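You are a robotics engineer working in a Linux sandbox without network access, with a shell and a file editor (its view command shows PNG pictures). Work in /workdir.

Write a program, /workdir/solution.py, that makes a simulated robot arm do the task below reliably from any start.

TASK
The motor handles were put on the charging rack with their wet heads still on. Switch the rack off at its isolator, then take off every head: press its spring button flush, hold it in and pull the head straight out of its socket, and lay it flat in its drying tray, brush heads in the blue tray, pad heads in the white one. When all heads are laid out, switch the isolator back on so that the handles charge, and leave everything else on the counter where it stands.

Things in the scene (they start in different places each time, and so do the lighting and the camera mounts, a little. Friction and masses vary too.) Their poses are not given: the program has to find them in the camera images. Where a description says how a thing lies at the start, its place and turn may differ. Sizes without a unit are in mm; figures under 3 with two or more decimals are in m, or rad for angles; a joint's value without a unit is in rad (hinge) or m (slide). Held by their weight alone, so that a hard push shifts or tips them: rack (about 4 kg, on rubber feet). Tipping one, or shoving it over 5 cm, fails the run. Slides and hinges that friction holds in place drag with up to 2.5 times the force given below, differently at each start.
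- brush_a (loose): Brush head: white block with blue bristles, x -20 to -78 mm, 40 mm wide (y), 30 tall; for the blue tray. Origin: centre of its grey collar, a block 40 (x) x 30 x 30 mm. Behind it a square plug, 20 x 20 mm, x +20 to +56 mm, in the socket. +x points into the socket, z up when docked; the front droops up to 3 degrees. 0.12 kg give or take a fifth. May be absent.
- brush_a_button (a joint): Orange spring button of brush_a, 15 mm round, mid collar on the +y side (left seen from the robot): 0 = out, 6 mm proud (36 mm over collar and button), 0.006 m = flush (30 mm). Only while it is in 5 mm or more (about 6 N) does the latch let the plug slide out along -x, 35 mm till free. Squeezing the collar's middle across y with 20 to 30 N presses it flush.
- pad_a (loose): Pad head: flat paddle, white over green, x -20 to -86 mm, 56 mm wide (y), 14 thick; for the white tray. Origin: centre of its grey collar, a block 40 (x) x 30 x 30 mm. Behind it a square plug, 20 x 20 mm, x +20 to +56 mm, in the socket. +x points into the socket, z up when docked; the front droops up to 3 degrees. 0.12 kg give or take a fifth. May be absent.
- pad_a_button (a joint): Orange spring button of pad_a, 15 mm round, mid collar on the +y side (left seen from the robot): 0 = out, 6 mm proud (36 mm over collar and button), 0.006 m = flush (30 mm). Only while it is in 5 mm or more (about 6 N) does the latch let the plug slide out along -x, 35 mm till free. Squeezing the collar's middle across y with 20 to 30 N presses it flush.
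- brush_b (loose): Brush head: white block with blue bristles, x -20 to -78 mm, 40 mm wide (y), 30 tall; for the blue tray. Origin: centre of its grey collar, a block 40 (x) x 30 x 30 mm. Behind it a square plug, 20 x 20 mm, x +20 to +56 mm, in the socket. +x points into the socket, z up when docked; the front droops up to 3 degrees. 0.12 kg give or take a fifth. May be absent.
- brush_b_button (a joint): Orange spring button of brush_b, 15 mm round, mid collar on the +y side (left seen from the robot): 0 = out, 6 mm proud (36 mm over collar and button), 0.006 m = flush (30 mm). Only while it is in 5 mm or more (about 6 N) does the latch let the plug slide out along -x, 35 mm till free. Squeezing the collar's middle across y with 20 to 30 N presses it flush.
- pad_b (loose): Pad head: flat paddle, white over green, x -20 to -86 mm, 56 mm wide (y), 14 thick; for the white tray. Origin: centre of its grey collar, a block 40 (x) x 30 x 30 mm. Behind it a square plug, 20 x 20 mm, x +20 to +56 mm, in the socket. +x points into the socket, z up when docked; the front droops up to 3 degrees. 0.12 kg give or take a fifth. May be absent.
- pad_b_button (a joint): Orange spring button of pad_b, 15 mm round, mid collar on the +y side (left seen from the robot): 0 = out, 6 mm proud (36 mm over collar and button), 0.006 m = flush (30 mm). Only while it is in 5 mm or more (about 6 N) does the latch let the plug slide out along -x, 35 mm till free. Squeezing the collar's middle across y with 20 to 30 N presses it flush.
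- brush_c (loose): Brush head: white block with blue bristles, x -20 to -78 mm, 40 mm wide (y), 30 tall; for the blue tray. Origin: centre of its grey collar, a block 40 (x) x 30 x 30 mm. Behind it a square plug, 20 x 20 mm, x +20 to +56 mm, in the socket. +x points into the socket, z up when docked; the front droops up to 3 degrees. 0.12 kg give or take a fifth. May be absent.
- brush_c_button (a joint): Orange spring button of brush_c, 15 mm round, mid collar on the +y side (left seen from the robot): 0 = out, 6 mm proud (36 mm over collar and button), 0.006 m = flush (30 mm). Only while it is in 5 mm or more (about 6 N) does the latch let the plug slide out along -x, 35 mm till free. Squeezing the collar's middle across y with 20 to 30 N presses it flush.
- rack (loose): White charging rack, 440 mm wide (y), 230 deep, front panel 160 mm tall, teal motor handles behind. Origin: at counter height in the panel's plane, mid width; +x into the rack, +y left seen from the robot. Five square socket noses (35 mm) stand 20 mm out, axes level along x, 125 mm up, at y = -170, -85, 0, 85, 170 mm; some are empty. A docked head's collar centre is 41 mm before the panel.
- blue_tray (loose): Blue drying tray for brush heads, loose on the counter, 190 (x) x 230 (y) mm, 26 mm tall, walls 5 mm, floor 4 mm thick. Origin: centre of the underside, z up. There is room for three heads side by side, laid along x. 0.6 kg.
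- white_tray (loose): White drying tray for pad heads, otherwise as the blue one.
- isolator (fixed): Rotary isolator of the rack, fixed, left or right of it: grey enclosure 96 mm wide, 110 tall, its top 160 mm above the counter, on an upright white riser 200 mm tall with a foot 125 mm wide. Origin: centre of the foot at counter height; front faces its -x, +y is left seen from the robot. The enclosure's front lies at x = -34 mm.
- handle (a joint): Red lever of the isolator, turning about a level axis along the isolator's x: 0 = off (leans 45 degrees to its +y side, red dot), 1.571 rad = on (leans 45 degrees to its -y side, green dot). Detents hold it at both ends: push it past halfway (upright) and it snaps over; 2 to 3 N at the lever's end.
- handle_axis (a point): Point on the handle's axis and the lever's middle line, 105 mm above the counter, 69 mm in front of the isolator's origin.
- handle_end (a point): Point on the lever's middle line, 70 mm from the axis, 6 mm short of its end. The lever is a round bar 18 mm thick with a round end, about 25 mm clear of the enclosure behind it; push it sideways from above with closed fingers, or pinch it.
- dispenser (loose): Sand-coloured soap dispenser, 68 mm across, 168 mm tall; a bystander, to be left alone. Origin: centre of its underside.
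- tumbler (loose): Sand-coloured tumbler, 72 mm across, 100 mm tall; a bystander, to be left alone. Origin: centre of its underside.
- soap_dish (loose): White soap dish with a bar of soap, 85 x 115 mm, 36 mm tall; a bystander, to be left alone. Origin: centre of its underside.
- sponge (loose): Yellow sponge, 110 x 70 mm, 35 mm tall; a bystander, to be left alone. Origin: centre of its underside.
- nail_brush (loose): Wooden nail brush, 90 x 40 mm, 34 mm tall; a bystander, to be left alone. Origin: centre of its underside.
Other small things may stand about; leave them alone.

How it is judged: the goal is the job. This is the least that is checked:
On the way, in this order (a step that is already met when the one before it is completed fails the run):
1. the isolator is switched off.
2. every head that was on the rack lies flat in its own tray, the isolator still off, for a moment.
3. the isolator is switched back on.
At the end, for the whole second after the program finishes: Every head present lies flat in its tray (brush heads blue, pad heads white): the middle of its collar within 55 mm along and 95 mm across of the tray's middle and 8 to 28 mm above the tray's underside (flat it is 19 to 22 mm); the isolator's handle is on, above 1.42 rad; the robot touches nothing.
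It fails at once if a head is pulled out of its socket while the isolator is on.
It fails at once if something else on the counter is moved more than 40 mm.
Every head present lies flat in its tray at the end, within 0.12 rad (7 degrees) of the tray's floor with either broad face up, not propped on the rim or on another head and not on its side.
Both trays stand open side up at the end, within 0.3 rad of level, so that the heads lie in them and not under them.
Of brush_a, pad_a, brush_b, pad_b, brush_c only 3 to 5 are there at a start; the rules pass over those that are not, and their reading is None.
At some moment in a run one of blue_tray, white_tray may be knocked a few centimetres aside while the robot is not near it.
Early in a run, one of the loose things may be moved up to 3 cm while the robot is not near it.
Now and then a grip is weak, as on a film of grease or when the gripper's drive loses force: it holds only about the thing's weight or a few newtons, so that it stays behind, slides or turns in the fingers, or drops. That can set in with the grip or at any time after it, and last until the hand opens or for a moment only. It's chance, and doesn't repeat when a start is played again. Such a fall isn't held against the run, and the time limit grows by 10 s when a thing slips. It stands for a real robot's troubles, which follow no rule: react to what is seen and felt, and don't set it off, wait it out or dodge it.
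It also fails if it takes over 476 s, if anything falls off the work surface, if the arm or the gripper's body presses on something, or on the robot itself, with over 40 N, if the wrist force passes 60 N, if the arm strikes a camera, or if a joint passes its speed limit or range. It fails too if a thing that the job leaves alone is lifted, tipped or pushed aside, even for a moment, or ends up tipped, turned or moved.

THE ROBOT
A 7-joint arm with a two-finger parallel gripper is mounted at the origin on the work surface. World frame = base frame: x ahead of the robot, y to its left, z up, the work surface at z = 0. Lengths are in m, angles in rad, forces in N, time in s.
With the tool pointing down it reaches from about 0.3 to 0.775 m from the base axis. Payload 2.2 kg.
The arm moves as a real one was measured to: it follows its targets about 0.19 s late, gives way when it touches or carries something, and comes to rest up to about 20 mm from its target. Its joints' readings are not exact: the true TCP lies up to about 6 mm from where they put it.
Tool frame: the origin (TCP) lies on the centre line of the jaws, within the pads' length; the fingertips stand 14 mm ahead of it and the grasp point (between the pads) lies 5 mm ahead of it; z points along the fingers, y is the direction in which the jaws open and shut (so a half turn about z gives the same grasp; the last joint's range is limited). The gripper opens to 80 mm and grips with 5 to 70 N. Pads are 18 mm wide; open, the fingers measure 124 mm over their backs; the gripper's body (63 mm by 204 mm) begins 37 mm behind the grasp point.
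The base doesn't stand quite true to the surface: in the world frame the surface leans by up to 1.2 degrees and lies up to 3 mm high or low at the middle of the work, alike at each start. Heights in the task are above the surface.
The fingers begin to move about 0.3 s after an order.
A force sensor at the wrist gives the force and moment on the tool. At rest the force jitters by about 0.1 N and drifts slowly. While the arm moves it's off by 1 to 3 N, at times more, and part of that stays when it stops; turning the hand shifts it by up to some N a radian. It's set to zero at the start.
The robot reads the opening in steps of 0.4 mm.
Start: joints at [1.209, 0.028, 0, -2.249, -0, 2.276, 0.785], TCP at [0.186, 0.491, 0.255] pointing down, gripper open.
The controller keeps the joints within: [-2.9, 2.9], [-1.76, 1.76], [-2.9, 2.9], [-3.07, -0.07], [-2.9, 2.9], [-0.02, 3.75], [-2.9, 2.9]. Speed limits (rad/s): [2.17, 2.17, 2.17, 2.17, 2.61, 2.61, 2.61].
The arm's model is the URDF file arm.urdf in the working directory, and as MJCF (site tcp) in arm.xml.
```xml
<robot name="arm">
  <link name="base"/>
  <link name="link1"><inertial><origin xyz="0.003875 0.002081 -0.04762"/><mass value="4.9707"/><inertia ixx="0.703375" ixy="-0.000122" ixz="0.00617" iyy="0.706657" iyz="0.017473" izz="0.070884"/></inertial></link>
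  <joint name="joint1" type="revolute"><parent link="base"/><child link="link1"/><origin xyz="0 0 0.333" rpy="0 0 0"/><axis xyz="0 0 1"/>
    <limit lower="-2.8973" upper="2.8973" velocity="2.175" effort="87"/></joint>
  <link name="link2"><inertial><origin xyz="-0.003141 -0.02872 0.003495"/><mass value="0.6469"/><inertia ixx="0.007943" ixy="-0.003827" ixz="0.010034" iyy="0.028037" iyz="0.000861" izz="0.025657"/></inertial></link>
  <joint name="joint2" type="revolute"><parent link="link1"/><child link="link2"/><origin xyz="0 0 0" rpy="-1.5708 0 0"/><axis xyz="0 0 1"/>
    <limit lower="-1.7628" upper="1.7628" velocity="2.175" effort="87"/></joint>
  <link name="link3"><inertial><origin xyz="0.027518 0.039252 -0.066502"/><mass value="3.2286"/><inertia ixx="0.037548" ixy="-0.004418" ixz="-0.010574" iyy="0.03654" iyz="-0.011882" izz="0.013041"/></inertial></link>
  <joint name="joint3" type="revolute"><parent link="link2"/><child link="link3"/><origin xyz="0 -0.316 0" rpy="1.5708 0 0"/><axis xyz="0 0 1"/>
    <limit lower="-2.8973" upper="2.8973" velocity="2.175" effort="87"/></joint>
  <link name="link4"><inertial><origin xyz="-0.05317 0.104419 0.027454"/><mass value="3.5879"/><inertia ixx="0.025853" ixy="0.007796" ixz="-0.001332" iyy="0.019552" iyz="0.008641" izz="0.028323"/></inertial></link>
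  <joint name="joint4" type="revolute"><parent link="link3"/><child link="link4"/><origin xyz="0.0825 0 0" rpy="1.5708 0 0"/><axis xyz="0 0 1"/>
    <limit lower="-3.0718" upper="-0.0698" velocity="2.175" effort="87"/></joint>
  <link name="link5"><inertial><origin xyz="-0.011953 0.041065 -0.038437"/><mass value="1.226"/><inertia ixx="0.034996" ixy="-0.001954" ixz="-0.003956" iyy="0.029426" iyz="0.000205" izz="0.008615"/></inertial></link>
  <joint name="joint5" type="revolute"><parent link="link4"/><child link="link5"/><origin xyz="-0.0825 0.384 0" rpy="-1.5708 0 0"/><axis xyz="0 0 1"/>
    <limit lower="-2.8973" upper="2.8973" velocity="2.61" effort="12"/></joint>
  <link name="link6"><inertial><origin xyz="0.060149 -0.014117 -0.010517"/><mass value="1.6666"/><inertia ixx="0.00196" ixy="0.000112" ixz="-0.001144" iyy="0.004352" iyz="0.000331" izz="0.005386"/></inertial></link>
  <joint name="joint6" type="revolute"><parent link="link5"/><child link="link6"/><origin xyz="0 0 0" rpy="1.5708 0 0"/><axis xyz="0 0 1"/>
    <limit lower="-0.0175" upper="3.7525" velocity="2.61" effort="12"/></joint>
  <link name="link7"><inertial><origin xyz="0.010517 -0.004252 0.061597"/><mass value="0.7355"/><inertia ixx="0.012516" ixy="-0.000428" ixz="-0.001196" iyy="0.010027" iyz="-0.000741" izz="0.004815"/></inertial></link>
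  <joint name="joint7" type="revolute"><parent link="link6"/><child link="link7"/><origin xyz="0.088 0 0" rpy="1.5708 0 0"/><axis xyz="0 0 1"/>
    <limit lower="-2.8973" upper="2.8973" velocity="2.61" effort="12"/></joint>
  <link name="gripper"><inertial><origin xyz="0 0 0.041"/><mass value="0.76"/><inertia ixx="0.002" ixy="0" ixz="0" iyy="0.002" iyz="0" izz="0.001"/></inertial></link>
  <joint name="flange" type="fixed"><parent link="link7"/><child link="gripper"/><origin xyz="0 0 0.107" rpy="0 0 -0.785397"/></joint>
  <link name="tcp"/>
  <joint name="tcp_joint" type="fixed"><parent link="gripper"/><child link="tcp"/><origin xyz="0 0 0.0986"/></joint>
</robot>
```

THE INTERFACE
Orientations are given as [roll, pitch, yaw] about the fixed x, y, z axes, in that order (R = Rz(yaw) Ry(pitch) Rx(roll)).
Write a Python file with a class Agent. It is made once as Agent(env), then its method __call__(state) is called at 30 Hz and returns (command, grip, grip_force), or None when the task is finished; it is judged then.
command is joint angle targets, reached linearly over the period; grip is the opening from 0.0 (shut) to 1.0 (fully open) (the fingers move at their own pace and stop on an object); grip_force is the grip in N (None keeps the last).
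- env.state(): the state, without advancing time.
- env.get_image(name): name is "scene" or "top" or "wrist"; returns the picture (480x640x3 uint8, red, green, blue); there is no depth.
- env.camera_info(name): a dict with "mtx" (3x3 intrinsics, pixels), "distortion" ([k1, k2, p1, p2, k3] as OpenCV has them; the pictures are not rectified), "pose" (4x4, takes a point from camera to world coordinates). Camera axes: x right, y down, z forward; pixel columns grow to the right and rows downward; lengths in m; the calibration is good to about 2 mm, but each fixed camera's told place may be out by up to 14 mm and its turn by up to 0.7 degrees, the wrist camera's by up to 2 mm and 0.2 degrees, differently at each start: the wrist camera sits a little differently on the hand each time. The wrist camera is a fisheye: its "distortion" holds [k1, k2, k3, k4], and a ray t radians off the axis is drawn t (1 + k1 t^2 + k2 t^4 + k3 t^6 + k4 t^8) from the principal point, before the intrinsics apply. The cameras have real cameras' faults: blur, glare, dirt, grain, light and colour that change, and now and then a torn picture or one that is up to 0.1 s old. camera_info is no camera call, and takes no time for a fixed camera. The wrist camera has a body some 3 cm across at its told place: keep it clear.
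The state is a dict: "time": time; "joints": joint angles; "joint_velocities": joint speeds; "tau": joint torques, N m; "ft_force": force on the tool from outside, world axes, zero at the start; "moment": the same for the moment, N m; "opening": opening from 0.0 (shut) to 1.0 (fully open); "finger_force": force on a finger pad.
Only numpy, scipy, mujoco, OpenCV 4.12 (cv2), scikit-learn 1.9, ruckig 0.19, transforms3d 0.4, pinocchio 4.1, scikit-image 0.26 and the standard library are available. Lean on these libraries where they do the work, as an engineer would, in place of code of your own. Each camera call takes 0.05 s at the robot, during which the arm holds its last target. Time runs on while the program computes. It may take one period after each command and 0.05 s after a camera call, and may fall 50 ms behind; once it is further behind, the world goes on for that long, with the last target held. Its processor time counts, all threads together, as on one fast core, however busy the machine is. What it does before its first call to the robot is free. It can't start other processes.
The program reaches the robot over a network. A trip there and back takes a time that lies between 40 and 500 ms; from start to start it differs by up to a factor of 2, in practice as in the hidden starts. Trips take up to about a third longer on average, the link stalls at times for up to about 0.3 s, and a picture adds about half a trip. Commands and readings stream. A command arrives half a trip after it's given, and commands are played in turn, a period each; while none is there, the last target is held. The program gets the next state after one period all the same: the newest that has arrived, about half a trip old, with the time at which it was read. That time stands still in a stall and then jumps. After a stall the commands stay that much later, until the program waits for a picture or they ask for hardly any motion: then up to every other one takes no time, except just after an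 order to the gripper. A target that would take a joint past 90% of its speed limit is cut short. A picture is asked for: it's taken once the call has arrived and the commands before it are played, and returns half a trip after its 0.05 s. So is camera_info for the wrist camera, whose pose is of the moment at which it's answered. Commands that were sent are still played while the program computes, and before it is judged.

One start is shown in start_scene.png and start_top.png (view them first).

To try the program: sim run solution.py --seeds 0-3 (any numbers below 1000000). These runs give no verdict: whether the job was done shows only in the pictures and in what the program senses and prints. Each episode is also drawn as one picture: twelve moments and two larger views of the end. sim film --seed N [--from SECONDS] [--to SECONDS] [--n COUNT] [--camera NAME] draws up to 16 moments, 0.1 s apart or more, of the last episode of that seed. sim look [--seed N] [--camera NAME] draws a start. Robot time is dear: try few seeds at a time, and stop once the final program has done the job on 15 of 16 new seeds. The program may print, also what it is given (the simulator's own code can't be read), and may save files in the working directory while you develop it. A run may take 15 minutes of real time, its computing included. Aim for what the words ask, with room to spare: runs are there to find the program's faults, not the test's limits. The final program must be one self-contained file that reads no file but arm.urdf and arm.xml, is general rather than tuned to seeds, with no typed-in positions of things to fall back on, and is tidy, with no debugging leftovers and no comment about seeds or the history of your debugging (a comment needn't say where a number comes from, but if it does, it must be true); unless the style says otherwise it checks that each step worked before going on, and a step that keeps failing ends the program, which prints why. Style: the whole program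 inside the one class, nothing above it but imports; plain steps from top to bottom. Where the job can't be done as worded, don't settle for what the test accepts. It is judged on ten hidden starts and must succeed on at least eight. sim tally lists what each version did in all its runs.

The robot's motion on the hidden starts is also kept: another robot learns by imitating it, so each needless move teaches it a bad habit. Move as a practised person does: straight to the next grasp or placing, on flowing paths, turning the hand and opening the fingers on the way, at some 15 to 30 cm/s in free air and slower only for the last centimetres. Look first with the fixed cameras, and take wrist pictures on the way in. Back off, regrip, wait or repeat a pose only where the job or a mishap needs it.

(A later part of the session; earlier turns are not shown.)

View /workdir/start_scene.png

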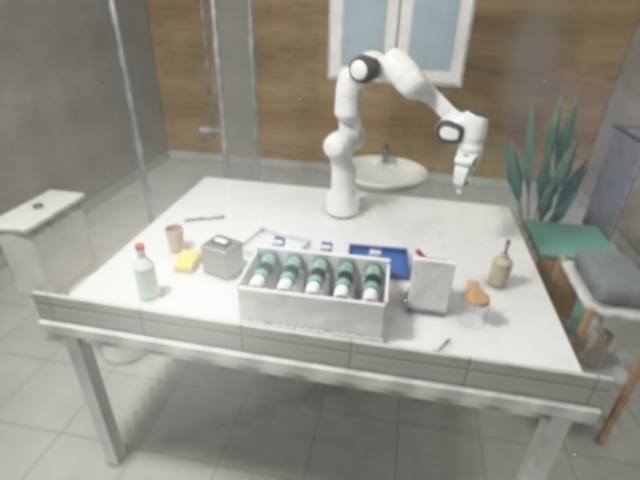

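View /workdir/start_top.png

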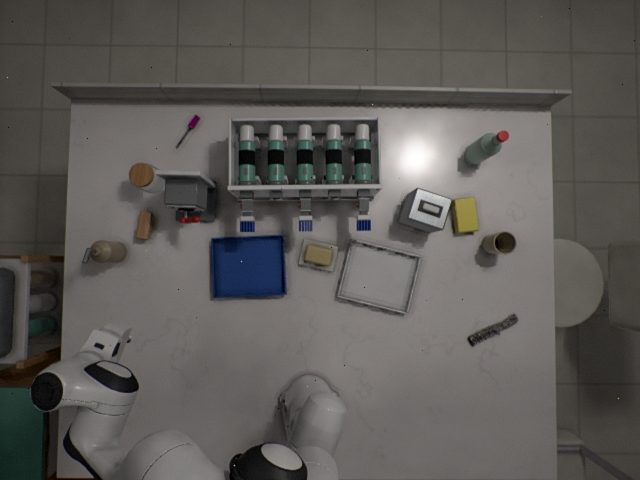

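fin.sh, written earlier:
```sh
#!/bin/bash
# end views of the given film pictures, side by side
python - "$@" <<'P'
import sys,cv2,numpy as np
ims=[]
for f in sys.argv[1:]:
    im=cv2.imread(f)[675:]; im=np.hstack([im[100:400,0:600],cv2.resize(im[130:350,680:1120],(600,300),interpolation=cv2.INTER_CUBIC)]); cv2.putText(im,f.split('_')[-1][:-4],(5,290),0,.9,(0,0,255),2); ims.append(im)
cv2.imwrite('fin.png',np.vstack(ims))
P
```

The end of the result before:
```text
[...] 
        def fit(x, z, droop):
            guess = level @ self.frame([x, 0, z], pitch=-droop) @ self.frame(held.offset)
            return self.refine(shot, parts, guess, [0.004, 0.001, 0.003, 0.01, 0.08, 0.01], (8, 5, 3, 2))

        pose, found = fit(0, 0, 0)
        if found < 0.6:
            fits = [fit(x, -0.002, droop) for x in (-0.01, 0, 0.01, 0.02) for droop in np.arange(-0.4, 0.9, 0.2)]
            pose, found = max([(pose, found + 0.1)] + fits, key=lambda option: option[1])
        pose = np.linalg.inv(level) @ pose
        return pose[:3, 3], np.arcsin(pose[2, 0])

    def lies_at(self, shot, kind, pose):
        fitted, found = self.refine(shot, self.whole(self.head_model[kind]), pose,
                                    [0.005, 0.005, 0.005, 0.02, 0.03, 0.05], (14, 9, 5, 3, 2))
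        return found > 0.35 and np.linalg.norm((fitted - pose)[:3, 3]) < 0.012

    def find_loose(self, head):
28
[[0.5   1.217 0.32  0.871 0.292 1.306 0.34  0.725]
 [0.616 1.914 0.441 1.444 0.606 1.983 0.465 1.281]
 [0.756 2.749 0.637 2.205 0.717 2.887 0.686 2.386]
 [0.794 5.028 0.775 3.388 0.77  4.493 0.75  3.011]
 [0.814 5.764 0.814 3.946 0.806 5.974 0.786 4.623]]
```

```bash
cd /workdir && wc -l solution.py && sed -n 1,480p solution.py
```

```bash
cd /workdir && sed -n 480,1000p solution.py
```

```bash
cd /workdir && cat dev.py drop.py summ.py fin.sh; sim tally
```

```text
1012 solution.py
from collections import deque
from itertools import product
from types import SimpleNamespace

import cv2
import mujoco
import numpy as np
from scipy.ndimage import gaussian_filter1d
from scipy.spatial.transform import Rotation


class Agent:
    """Switches the rack off, moves every head to its tray and switches the rack on again.

    Things are 4x4 poses in the world. The hand is [x, y, z, roll, tilt, yaw] of its grasp point: with all angles zero
    the fingers point down and the camera is ahead of them, and a positive tilt leans the hand back.
    The steps are generators that yield one command a period.
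    """

    RATE = 30
    FAST, NEAR, SLOW = 0.27, 0.16, 0.06                 # m/s
    TURN, JOINT_SPEED = 1.1, 1.25                       # rad/s
    SOCKETS = (-0.170, -0.085, 0.0, 0.085, 0.170)
    # Across a tray, toward the rack's middle: that keeps the wide hand away from what stands on the outer side.
    SPOTS = {"brush": (0.068, 0.014, -0.040), "pad": (0.062, -0.014)}
    CARRY_HEIGHT = 0.175
    OVER_SPOT = np.array([-0.030, 0.0, CARRY_HEIGHT - 0.019])
    COLLAR = 0.030              # across the collar with the button flush
    GRIP_FORCE, FORCE_LIMIT, HEAD_WEIGHT = 30.0, 9.0, 1.2
    TRIES = 4

    # The arm's impedance and friction, matched to its recorded motion.
    JOINT_STIFFNESS, HAND_STIFFNESS = (40, 30, 50, 25, 35, 25, 10), (400, 400, 400, 15, 15, 15)
    JOINT_DAMPING, HAND_DAMPING = (4, 6, 5, 5, 3, 2, 1), (37, 37, 37, 2, 2, 2)
    FRICTION = np.array([0.9, 1.1, 0.7, 0.85, 0.75, 0.68, 0.5])
    UNBALANCED_WEIGHT = 3.4

    def __init__(self, env):
        self.env = env
        cv2.setNumThreads(1)
        self.arm = mujoco.MjModel.from_xml_path("arm.xml")
        self.arm_data = mujoco.MjData(self.arm)
        self.build_models()
        self.docked = {}        # socket -> kind of head
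        self.disturbed = set()  # sockets whose head slipped during a pull
        self.loose = []         # heads that fell, or may not lie right
        self.laid = []          # heads in their trays, with their poses in the tray
        self.forces = deque(maxlen=5)
        self.steps = self.job()

    def __call__(self, state):
        self.state = state
        self.forces.append(state["ft_force"])
        return next(self.steps, None)

    # ---------------------------------------------------------------- the job

    def job(self):
        try:
            self.start()
            self.survey()
            yield from self.switch(on=False)
            setbacks = 0
            while self.docked or self.loose:
                done = len(self.laid)
                within_reach = [head for head in self.loose if not (head.hemmed_in and self.docked)]
                if within_reach:
                    held = yield from self.take_loose(within_reach[-1])
                else:
                    held = yield from self.take_from_rack(self.next_socket())
                if held:
                    yield from self.lay_in_tray(held)
                setbacks = 0 if len(self.laid) > done else setbacks + 1
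                if setbacks > 2 * self.TRIES:
                    raise RuntimeError("a head keeps slipping, or does not come to lie flat in its tray")
            yield from self.switch(on=True)
            print("Done. Heads laid out:", ", ".join(head.kind for head in self.laid))
        except RuntimeError as reason:
            print("Stopped:", reason)
        yield from self.come_to_rest()

    def survey(self):
        """Find the rack, its heads, the isolator and the trays with the top camera."""
        for _ in range(self.TRIES):
            shot = self.photograph("top")
            self.rack, self.isolator = self.find_rack(shot), self.find_isolator(shot)
            if self.rack is None or self.isolator is None:
                continue
            self.trays = self.find_trays(shot)
            readings = {socket: self.read_socket(shot, socket) for socket in range(len(self.SOCKETS))}
            self.docked = {socket: kind for socket, (kind, score) in readings.items() if score > 0.2}
            self.read_from = dict.fromkeys(readings, 0.2)
            if len(self.trays) == 2 and self.docked:
                return
        raise RuntimeError("the top camera does not show the rack with heads, the isolator and both trays")

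    def switch(self, on):
        """Push the lever over with closed fingers, along the arc of its end, and see that it went."""
        side = -1 if on else 1

        def at(y, z, back=0.0):
            return self.hand_at(self.isolator, [-0.069 - back, side * y, z])

        self.opening = 0.0
        for attempt in range(self.TRIES):
            if attempt or not on:
                yield from self.move(at(-0.075, 0.245, back=0.03), self.FAST)
                yield from self.measure_isolator(on=not on)
            else:
                yield from self.move(at(-0.090, 0.225, back=0.02), self.FAST)
            yield from self.move(at(-0.090, 0.185), self.NEAR)
            yield from self.move(at(-0.088, 0.142), 0.12)
            self.touching = True
            yield from self.move(at(-0.060, 0.149), self.SLOW)
            for y, z in ((-0.045, 0.160), (-0.020, 0.166), (0.012, 0.162)):
                yield from self.move(at(y, z), 0.1)
            shot = yield from self.look()
            self.touching = False
            yield from self.move(at(0.005, 0.220, back=0.02), self.NEAR)
            if self.lever_shows(shot, on) > self.lever_shows(shot, not on) + 0.3:
                return
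        raise RuntimeError(f"the isolator does not switch {'on' if on else 'off'}")

    def take_from_rack(self, socket):
        """Squeeze the collar, pull the head out and lift it. Return what is held, or None."""
        kind = self.docked[socket]
        lean = self.plan_laying(kind, socket=socket).lean
        self.opening = 0.062
        yield from self.move(self.hand_at(self.rack @ self.seat(socket), [0.08 * lean - 0.052, 0, 0.072], lean), self.FAST)
        shot = yield from self.measure_rack()
        collar = self.rack @ self.seat(socket)
        if socket in self.disturbed:
            collar = self.find_in_socket(shot, socket)
            if collar is None:
                print(f"The head from socket {socket + 1} fell.")
                self.note_loose(self.docked.pop(socket), self.apply(self.rack @ self.seat(socket), [-0.06, 0, 0]))
        if socket not in self.docked:
            return None
        kind = self.docked[socket]
        self.read_from[socket] = -np.inf
        lean = self.plan_laying(kind, socket=socket).lean
        grasp, trouble = self.hand_at(collar, [0, 0, 0.002], lean), self.guard()
        yield from self.move(self.hand_at(collar, [-0.007, 0, 0.028], lean), self.NEAR)

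        def out(distance, rise=0.003):
            return self.hand_at(self.rack @ self.seat(socket), [-distance, 0, rise], lean)

        # While the plug is still well inside, a grip that weakens is renewed on the spot.
        pulled = False
        for _ in range(3):
            yield from self.move(grasp, self.SLOW)
            if not (yield from self.squeeze(self.COLLAR)):
                break
            pulled = yield from self.move(out(0.040), 0.07, lambda: trouble() or self.weak())
            if pulled or trouble():
                break
            self.halt()
        if pulled and (yield from self.move(out(0.060), 0.07, trouble)):
            self.touching, self.load = False, self.HEAD_WEIGHT
            if (yield from self.move(out(0.085, self.CARRY_HEIGHT - 0.122), self.NEAR, trouble)):
                del self.docked[socket]
                return SimpleNamespace(kind=kind, socket=socket, lean=lean, facing=1, offset=np.array([0, 0, -0.002]))
        print(f"The grip on the head in socket {socket + 1} did not hold; looking at it again.")
        self.disturbed.add(socket)
        yield from self.let_go(0.062)
        return None

    def lay_in_tray(self, held):
        """Carry the head over a free spot, see how it and the tray lie, set it down and see that it stays there."""
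        spot = self.plan_laying(held.kind, held=held).spot
        over = self.OVER_SPOT - held.offset * [1, 0, 0]
        yield from self.move(self.hand_at(self.trays[held.kind] @ spot, over), self.FAST, self.lost)
        if not self.lost():
            shot = yield from self.measure_tray(held.kind)
        if self.lost():
            return self.note_drop(held)
        spot = self.plan_laying(held.kind, held=held).spot
        place = self.trays[held.kind] @ spot

        # A head that has turned in the fingers meets the floor with its lower end and is swung flat about it.
        slide, droop = self.measure_in_hand(shot, held)
        down = np.array([-slide[0], 0, max(-slide[2], 0.001) - 0.002])
        swing = 0.08 * np.array([-np.sign(droop) * (1 - np.cos(droop)), 0, abs(np.sin(droop))])
        trouble, release = self.guard(), self.width + (0.017 if self.width == self.COLLAR else 0.010)
        set_down = yield from self.move(self.hand_at(place, down + swing + [-0.003, 0, 0.026], held.lean), 0.22, trouble)
        self.touching = True
        for point in (down + swing + [0, 0, 0.005], down):
            set_down = set_down and (yield from self.move(self.hand_at(place, point, held.lean), self.SLOW, trouble))
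        if not set_down:
            print("The head slipped or met something on the way down.")
            yield from self.let_go(release)
            return self.note_loose(held.kind, place[:3, 3])

        yield from self.pause(0.2)
        self.opening, self.load = release, 0.0
        yield from self.pause(0.65)
        shot = yield from self.look()
        self.touching = False
        pose = spot @ self.frame([0, 0, 0], yaw=0 if held.facing > 0 else np.pi)
        if held.socket is not None and self.lies_at(shot, held.kind, self.trays[held.kind] @ pose):
            self.laid.append(SimpleNamespace(kind=held.kind, pose=pose))
        else:
            self.note_loose(held.kind, place[:3, 3])
        yield from self.move(self.goal + [-0.003, 0, 0.03, 0, 0, 0], self.NEAR)
        yield from self.move(self.hand_at(place, over), self.FAST)

    def squeeze(self, width):
        """Close on a part so wide, a second time if the grip is weak. True once it is firm, and a button flush."""
        yield from self.pause(0.2)
        self.width, self.touching = width, True
        leeway = 0.0011 if width == self.COLLAR else 0.004
        for _ in range(2):
            if self.opening == 0:
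                print("The grip is weak; gripping again.")
                self.opening = width + 0.016
                yield from self.wait_for(lambda: self.gap() > width + 0.008, 2.0)
            self.opening = 0.0
            yield from self.wait_for(lambda: self.gap() < width + 0.007, 2.5)
            if (yield from self.wait_for(lambda: abs(self.gap() - width) < leeway and not self.weak(), 0.4)):
                return True
            if self.lost() or not self.weak():
                break
        return False

    def gap(self):
        return self.state["opening"] * 0.08

    def weak(self):
        return self.state["finger_force"] < 0.5 * self.GRIP_FORCE

    def lost(self):
        return not -0.005 < self.gap() - self.width < 0.012

    def guard(self):
        """A test for trouble from now on: the head is gone, or the hand pushes on something."""
        rest = np.median(self.forces, axis=0)
        return lambda: self.lost() or np.linalg.norm(np.median(self.forces, axis=0) - rest) > self.FORCE_LIMIT

    # ---------------------------------------------------------------- after a slip

    def let_go(self, opening):
        """Stop, open the fingers and draw them up clear of the head."""
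        self.halt()
        yield from self.move(self.actual_hand(), self.NEAR)
        self.opening, self.load = opening, 0.0
        yield from self.wait_for(lambda: self.gap() > opening - 0.008, 2.0)
        self.touching = False
        yield from self.move(self.goal + [-0.005, 0, 0.04, 0, 0, 0], self.NEAR)

    def note_drop(self, held):
        """The fingers are empty. Close to the rack, the head may have stayed in its socket."""
        print(f"A {held.kind} head slipped from the fingers.")
        here = self.actual_hand()[:3]
        self.load = 0.0
        if held.socket is not None and np.linalg.norm(here - (self.rack @ self.seat(held.socket))[:3, 3]) < 0.11:
            self.docked[held.socket] = held.kind
            self.disturbed.add(held.socket)
        else:
            self.note_loose(held.kind, here)

    def note_loose(self, kind, near):
        self.loose.append(SimpleNamespace(kind=kind, pose=self.frame(near), hemmed_in=False, misses=0))

    def take_loose(self, head):
        """Look where a loose head lies; leave it if it lies well, else pick it up. Return what is held, or None."""
        self.opening = 0.050
        head.pose = yield from self.find_loose(head)
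        in_tray = np.linalg.inv(self.trays[head.kind]) @ head.pose
        if self.lies_well(head, in_tray):
            self.loose = [other for other in self.loose if other is not head]
            self.laid.append(SimpleNamespace(kind=head.kind, pose=in_tray))
            return None
        grasp = self.plan_grasp(head)
        if grasp.room < 0.008 and self.docked:
            head.hemmed_in = True
            return None
        if grasp.room < 0:
            raise RuntimeError(f"a fallen {head.kind} head lies where the hand cannot get at it")
        low = grasp.hand + [0, 0, 0.03, 0, 0, 0]
        self.opening = grasp.width + 0.020
        yield from self.move(grasp.high, self.FAST)
        yield from self.move(low, self.NEAR)
        self.touching = True
        yield from self.move(grasp.hand, self.SLOW)
        if not (yield from self.squeeze(grasp.width)):
            head.misses += 1
            yield from self.let_go(grasp.width + 0.020)
            yield from self.move(grasp.high, self.NEAR)
            return None
        self.touching, self.load = False, self.HEAD_WEIGHT
        yield from self.move(low, 0.1)
        yield from self.move(grasp.high, self.NEAR)
        self.loose = [other for other in self.loose if other is not head]
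        held = SimpleNamespace(kind=head.kind, socket=None, lean=grasp.lean, facing=grasp.facing, offset=grasp.offset)
        if abs(head.pose[2, 2]) > abs(head.pose[2, 1]):
            return held
        yield from self.tip_over(held)
        return None

    def tip_over(self, held):
        """A head on its side is set on a tray's rim, overhanging inward, and tips from there onto a broad face."""
        place = self.plan_tipping(held)
        if not (yield from self.move(self.hand_at(place, [0, 0, self.CARRY_HEIGHT]), self.FAST, self.lost)):
            return self.note_drop(held)
        self.fit_trays_near((yield from self.look()), place[:3, 3])
        place = self.plan_tipping(held)
        on_rim = [0, 0, 0.026 + {"brush": 0.022, "pad": 0.028}[held.kind]] - held.offset
        yield from self.move(self.hand_at(place, on_rim + [0, 0, 0.02], held.lean), self.NEAR)
        yield from self.move(self.hand_at(place, on_rim, held.lean), self.SLOW)
        yield from self.pause(0.2)
        self.opening, self.load = 0.08, 0.0
        yield from self.wait_for(lambda: self.gap() > 0.075, 2.0)
        yield from self.move(self.goal + [0, 0, 0.08, 0, 0, 0], self.NEAR)
        self.note_loose(held.kind, place[:3, 3])

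    # ---------------------------------------------------------------- where things fit

    def seat(self, socket):
        """A docked head in the rack's frame; it droops a little below the socket's axis."""
        return self.frame([-0.041, self.SOCKETS[socket], 0.124])

    def lever(self, on):
        return self.frame([-0.069, 0, 0.105], roll=np.pi / 4 if on else -np.pi / 4)

    def isolator_parts(self, on):
        return [(self.isolator_model, np.eye(4)), (self.lever_model, self.lever(on))]

    def obstacles(self, without=None):
        """The rack, the isolator and the docked heads as solids: (spans of boxes, pose)."""
        solids = [(self.rack_model.spans, self.rack)]
        solids += [(model.spans, self.isolator @ offset) for model, offset in self.isolator_parts(False)]
        return solids + [(self.head_model[kind].spans, self.rack @ self.seat(socket))
                         for socket, kind in self.docked.items() if socket != without]

    def clearance(self, points, solids):
        """Least distance from the points to the solids' boxes, negative inside one."""
        least = np.inf
        for spans, pose in solids:
            local = self.apply(np.linalg.inv(pose), points).T[:, None]
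            least = min(least, np.maximum(spans.T[0, ..., None] - local, local - spans.T[1, ..., None]).max(0).min())
        return least

    def room_along(self, start, end, solids):
        hands = np.linspace(start, end, 7)
        return self.clearance(np.vstack([self.apply(self.tool_pose(hand), self.hand_points) for hand in hands]), solids)

    @staticmethod
    def first_with_room(options, enough=0.02):
        """The first option with room enough, else the one with most."""
        tight = []
        for option in options:
            if option.room >= enough:
                return option
            tight.append(option)
        return max(tight, key=lambda option: option.room)

    def next_socket(self):
        """A head that slipped goes first, then those hanging over a tray, then the nearest, given room to lay it."""
        def rank(socket):
            tip = self.apply(self.rack @ self.seat(socket), [-0.07, 0, 0])
            to_tray = min(np.linalg.norm((tip - tray[:3, 3])[:2]) for tray in self.trays.values())
            return min(to_tray, 0.15), np.linalg.norm(tip - self.goal[:3])

        for socket in self.disturbed & self.docked.keys():
            return socket
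        return self.first_with_room(
            SimpleNamespace(socket=socket, room=self.plan_laying(self.docked[socket], socket=socket).room)
            for socket in sorted(self.docked, key=rank)).socket

    def lying(self, without=None):
        """The heads whose place on the counter or in a tray is known, as solids."""
        solids = [(self.head_model[head.kind].spans, self.trays[head.kind] @ head.pose) for head in self.laid]
        return solids + [(self.head_model[head.kind].spans, head.pose) for head in self.loose if head.hemmed_in and head is not without]

    def waiting(self, kind):
        return [*self.docked.values(), *(head.kind for head in self.loose)].count(kind)

    def inner_side(self, tray):
        return np.sign((self.rack - tray)[:3, 3] @ tray[:3, 1])

    def free_spots(self, kind, heads, facing=1):
        """Spots in a tray's frame, inner side first, that are clear of the given heads."""
        tray, outline = self.trays[kind], self.head_model[kind].points * [facing, facing, 1]
        spots = [self.frame([0.008 * facing, self.inner_side(tray) * y, 0.019]) for y in self.SPOTS[kind]]
        return [spot for spot in spots if self.clearance(self.apply(tray @ spot, outline), heads) > 0.006]

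    def plan_laying(self, kind, socket=None, held=None):
        """For the head in a socket or the one held: a free spot, and a tilt of the hand that leaves room on the way down.
        Tilting draws the camera back over the tray, but near the base it brings the wrist to its singularity."""
        tray, solids = self.trays[kind], self.obstacles(without=socket)
        least = np.clip(np.linalg.norm(tray[:2, 3]) - 0.36, 0.1, 0.2)
        leans = [held.lean] if held else [least, least + 0.08, least + 0.16]
        facing = held.facing if held else 1
        spots = self.free_spots(kind, self.lying(), facing)
        if not spots and not held:
            return SimpleNamespace(lean=least, room=-np.inf)
        if not spots:
            raise RuntimeError(f"no room is left in the {kind} heads' tray")
        # Filling from the left keeps the fingers away from the buttons of the heads already there.
        needed = self.waiting(kind) + bool(held)
        spots[:needed] = sorted(spots[:needed], key=lambda spot: -spot[1, 3])
        return self.first_with_room(
            SimpleNamespace(spot=spot, lean=lean, room=self.room_along(
                self.hand_at(tray @ spot, self.OVER_SPOT), self.hand_at(tray @ spot, [0, 0, 0], lean), solids))
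            for lean in leans for spot in spots)

    def plan_grasp(self, head):
        """A way down to a lying head, from either end, within the last joint's range: to its collar if there is room,
        else to its front. Beside a tray's wall the fingers stay above the rim and take the collar by its top."""
        pose, solids, options = head.pose, self.obstacles(), []
        level, bearing = self.frame(pose[:3, 3], self.heading(pose)), np.arctan2(pose[1, 3], pose[0, 3])
        flat = abs(pose[2, 2]) > abs(pose[2, 1])
        front = {"brush": 0.040 if flat else 0.030, "pad": 0.056 if flat else 0.014}[head.kind]
        for along, width in ((0.0, self.COLLAR), (-0.055, front)):
            point, above = self.apply(pose, [along, 0, 0]), 0.0 if along else 0.002
            fingers = [(along + x, side * (width / 2 + y), 0) for x in (-0.009, 0.009) for side in (-1, 1) for y in (0.003, 0.011, 0.019)]
            for kind, tray in self.trays.items():
                if self.clearance(self.apply(level, fingers), [(self.tray_model[kind].spans[:4], tray)]) < 0.002:
                    above = max(above, tray[2, 3] + 0.036 + 0.002 * (head.misses % 3) - point[2])
            for lean, turns, skew in product((0.05, 0.2, 0.35), (0, 1, -1, 2), (0, 0.4, -0.4)):
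                facing, yaw = -1 if turns % 2 else 1, self.heading(pose) + turns * np.pi + skew
                if -1.9 < yaw - bearing < 3.4 and not (along and above):
                    hand = np.r_[point + [0, 0, above], 0, lean, yaw]
                    high = np.r_[point[:2] - 0.1 * lean * np.array([np.cos(yaw), np.sin(yaw)]), self.CARRY_HEIGHT, 0, 0, yaw]
                    options.append(SimpleNamespace(
                        lean=lean, facing=facing, width=width, offset=np.array([-along * facing, 0, -above]), high=high,
                        hand=hand, room=self.room_along(high, hand, solids), effort=abs(yaw) + 8 * lean - 40 * along + 20 * abs(skew)))
        return self.first_with_room(sorted(options, key=lambda option: option.effort), enough=0.012)

    def plan_tipping(self, held):
        """A place just inside a tray's side rim, with free floor beside it and room for the hand."""
        outline, options = self.head_model[held.kind].points * [held.facing, held.facing, 1], []
        for side in (1, -1):
            for kind in sorted(self.trays, key=lambda kind: kind != held.kind):
                tray, y = self.trays[kind], side * self.inner_side(self.trays[kind])
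                place = tray @ self.frame([0.010 * held.facing, 0.1025 * y, 0])
                floor = self.clearance(self.apply(place, outline + [0, -0.022 * y, 0.019]), self.lying())
                room = self.room_along(self.hand_at(place, [0, 0, self.CARRY_HEIGHT]),
                                       self.hand_at(place, [0, 0, 0.05], held.lean), self.obstacles())
                options.append(SimpleNamespace(place=place, room=min(room, floor)))
        return self.first_with_room(options).place

    def lies_well(self, head, in_tray):
        """Flat on its own tray's floor, clear of walls and other heads, and leaving room for those to come."""
        model, others = self.head_model[head.kind], self.lying(without=head)
        flat = abs(in_tray[2, 2]) > np.cos(0.15) and in_tray[2, 3] < 0.028
        inside = (np.all(np.abs(in_tray[:2, 3]) < [0.045, 0.088])
                  and np.all(np.abs(self.apply(in_tray, model.points)[:, :2]) < [0.090, 0.110]))
        return (flat and inside and self.clearance(self.apply(head.pose, model.points), others) > 0
                and len(self.free_spots(head.kind, others + [(model.spans, head.pose)])) >= self.waiting(head.kind) - 1)

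    # ---------------------------------------------------------------- looking

    def find_rack(self, shot):
        teal = self.blobs(shot, "teal", 0.135)
        if not teal:
            return None
        guess = self.frame(np.median(np.vstack(teal), axis=0) * [1, 1, 0] - [0.06, 0, 0])
        parts = self.whole(self.rack_model)
        pose, score = self.search(shot, parts, guess, 0.14, (0.06, 0.12), self.turns(0.25), 0.004)
        if score < 0.35:
            return None
        return self.refine(shot, parts, pose, [0.01, 0.01, 0.001, 0.001, 0.001, 0.05], (2, 2, 2))[0]

    def find_isolator(self, shot):
        guesses = [self.frame(blob.mean(0) * [1, 1, 0] + [0.069, 0.02, 0])
                   for blob in self.blobs(shot, "red", 0.135) if np.ptp(blob[:, 1]) > 0.025]
        found = [self.search(shot, self.isolator_parts(True), guess, 0.15, 0.03, self.turns(0.2), 0.003) for guess in guesses]
        pose, score = max(found, key=lambda option: option[1], default=(None, 0))
        return pose if score > 0.35 else None

    def find_trays(self, shot):
        trays = {}

        def free(places):
            apart = [np.linalg.norm(places - tray[:2, 3], axis=-1) > 0.18 for tray in trays.values()]
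            on_rack = (places - self.rack[:2, 3]) @ self.rack[:2, :2]
            return np.all(apart + [(on_rack[..., 0] < -0.09) | (np.abs(on_rack[..., 1]) > 0.3)], axis=0)

        middle = self.frame(self.apply(self.rack, [-0.2, 0, 0]))
```

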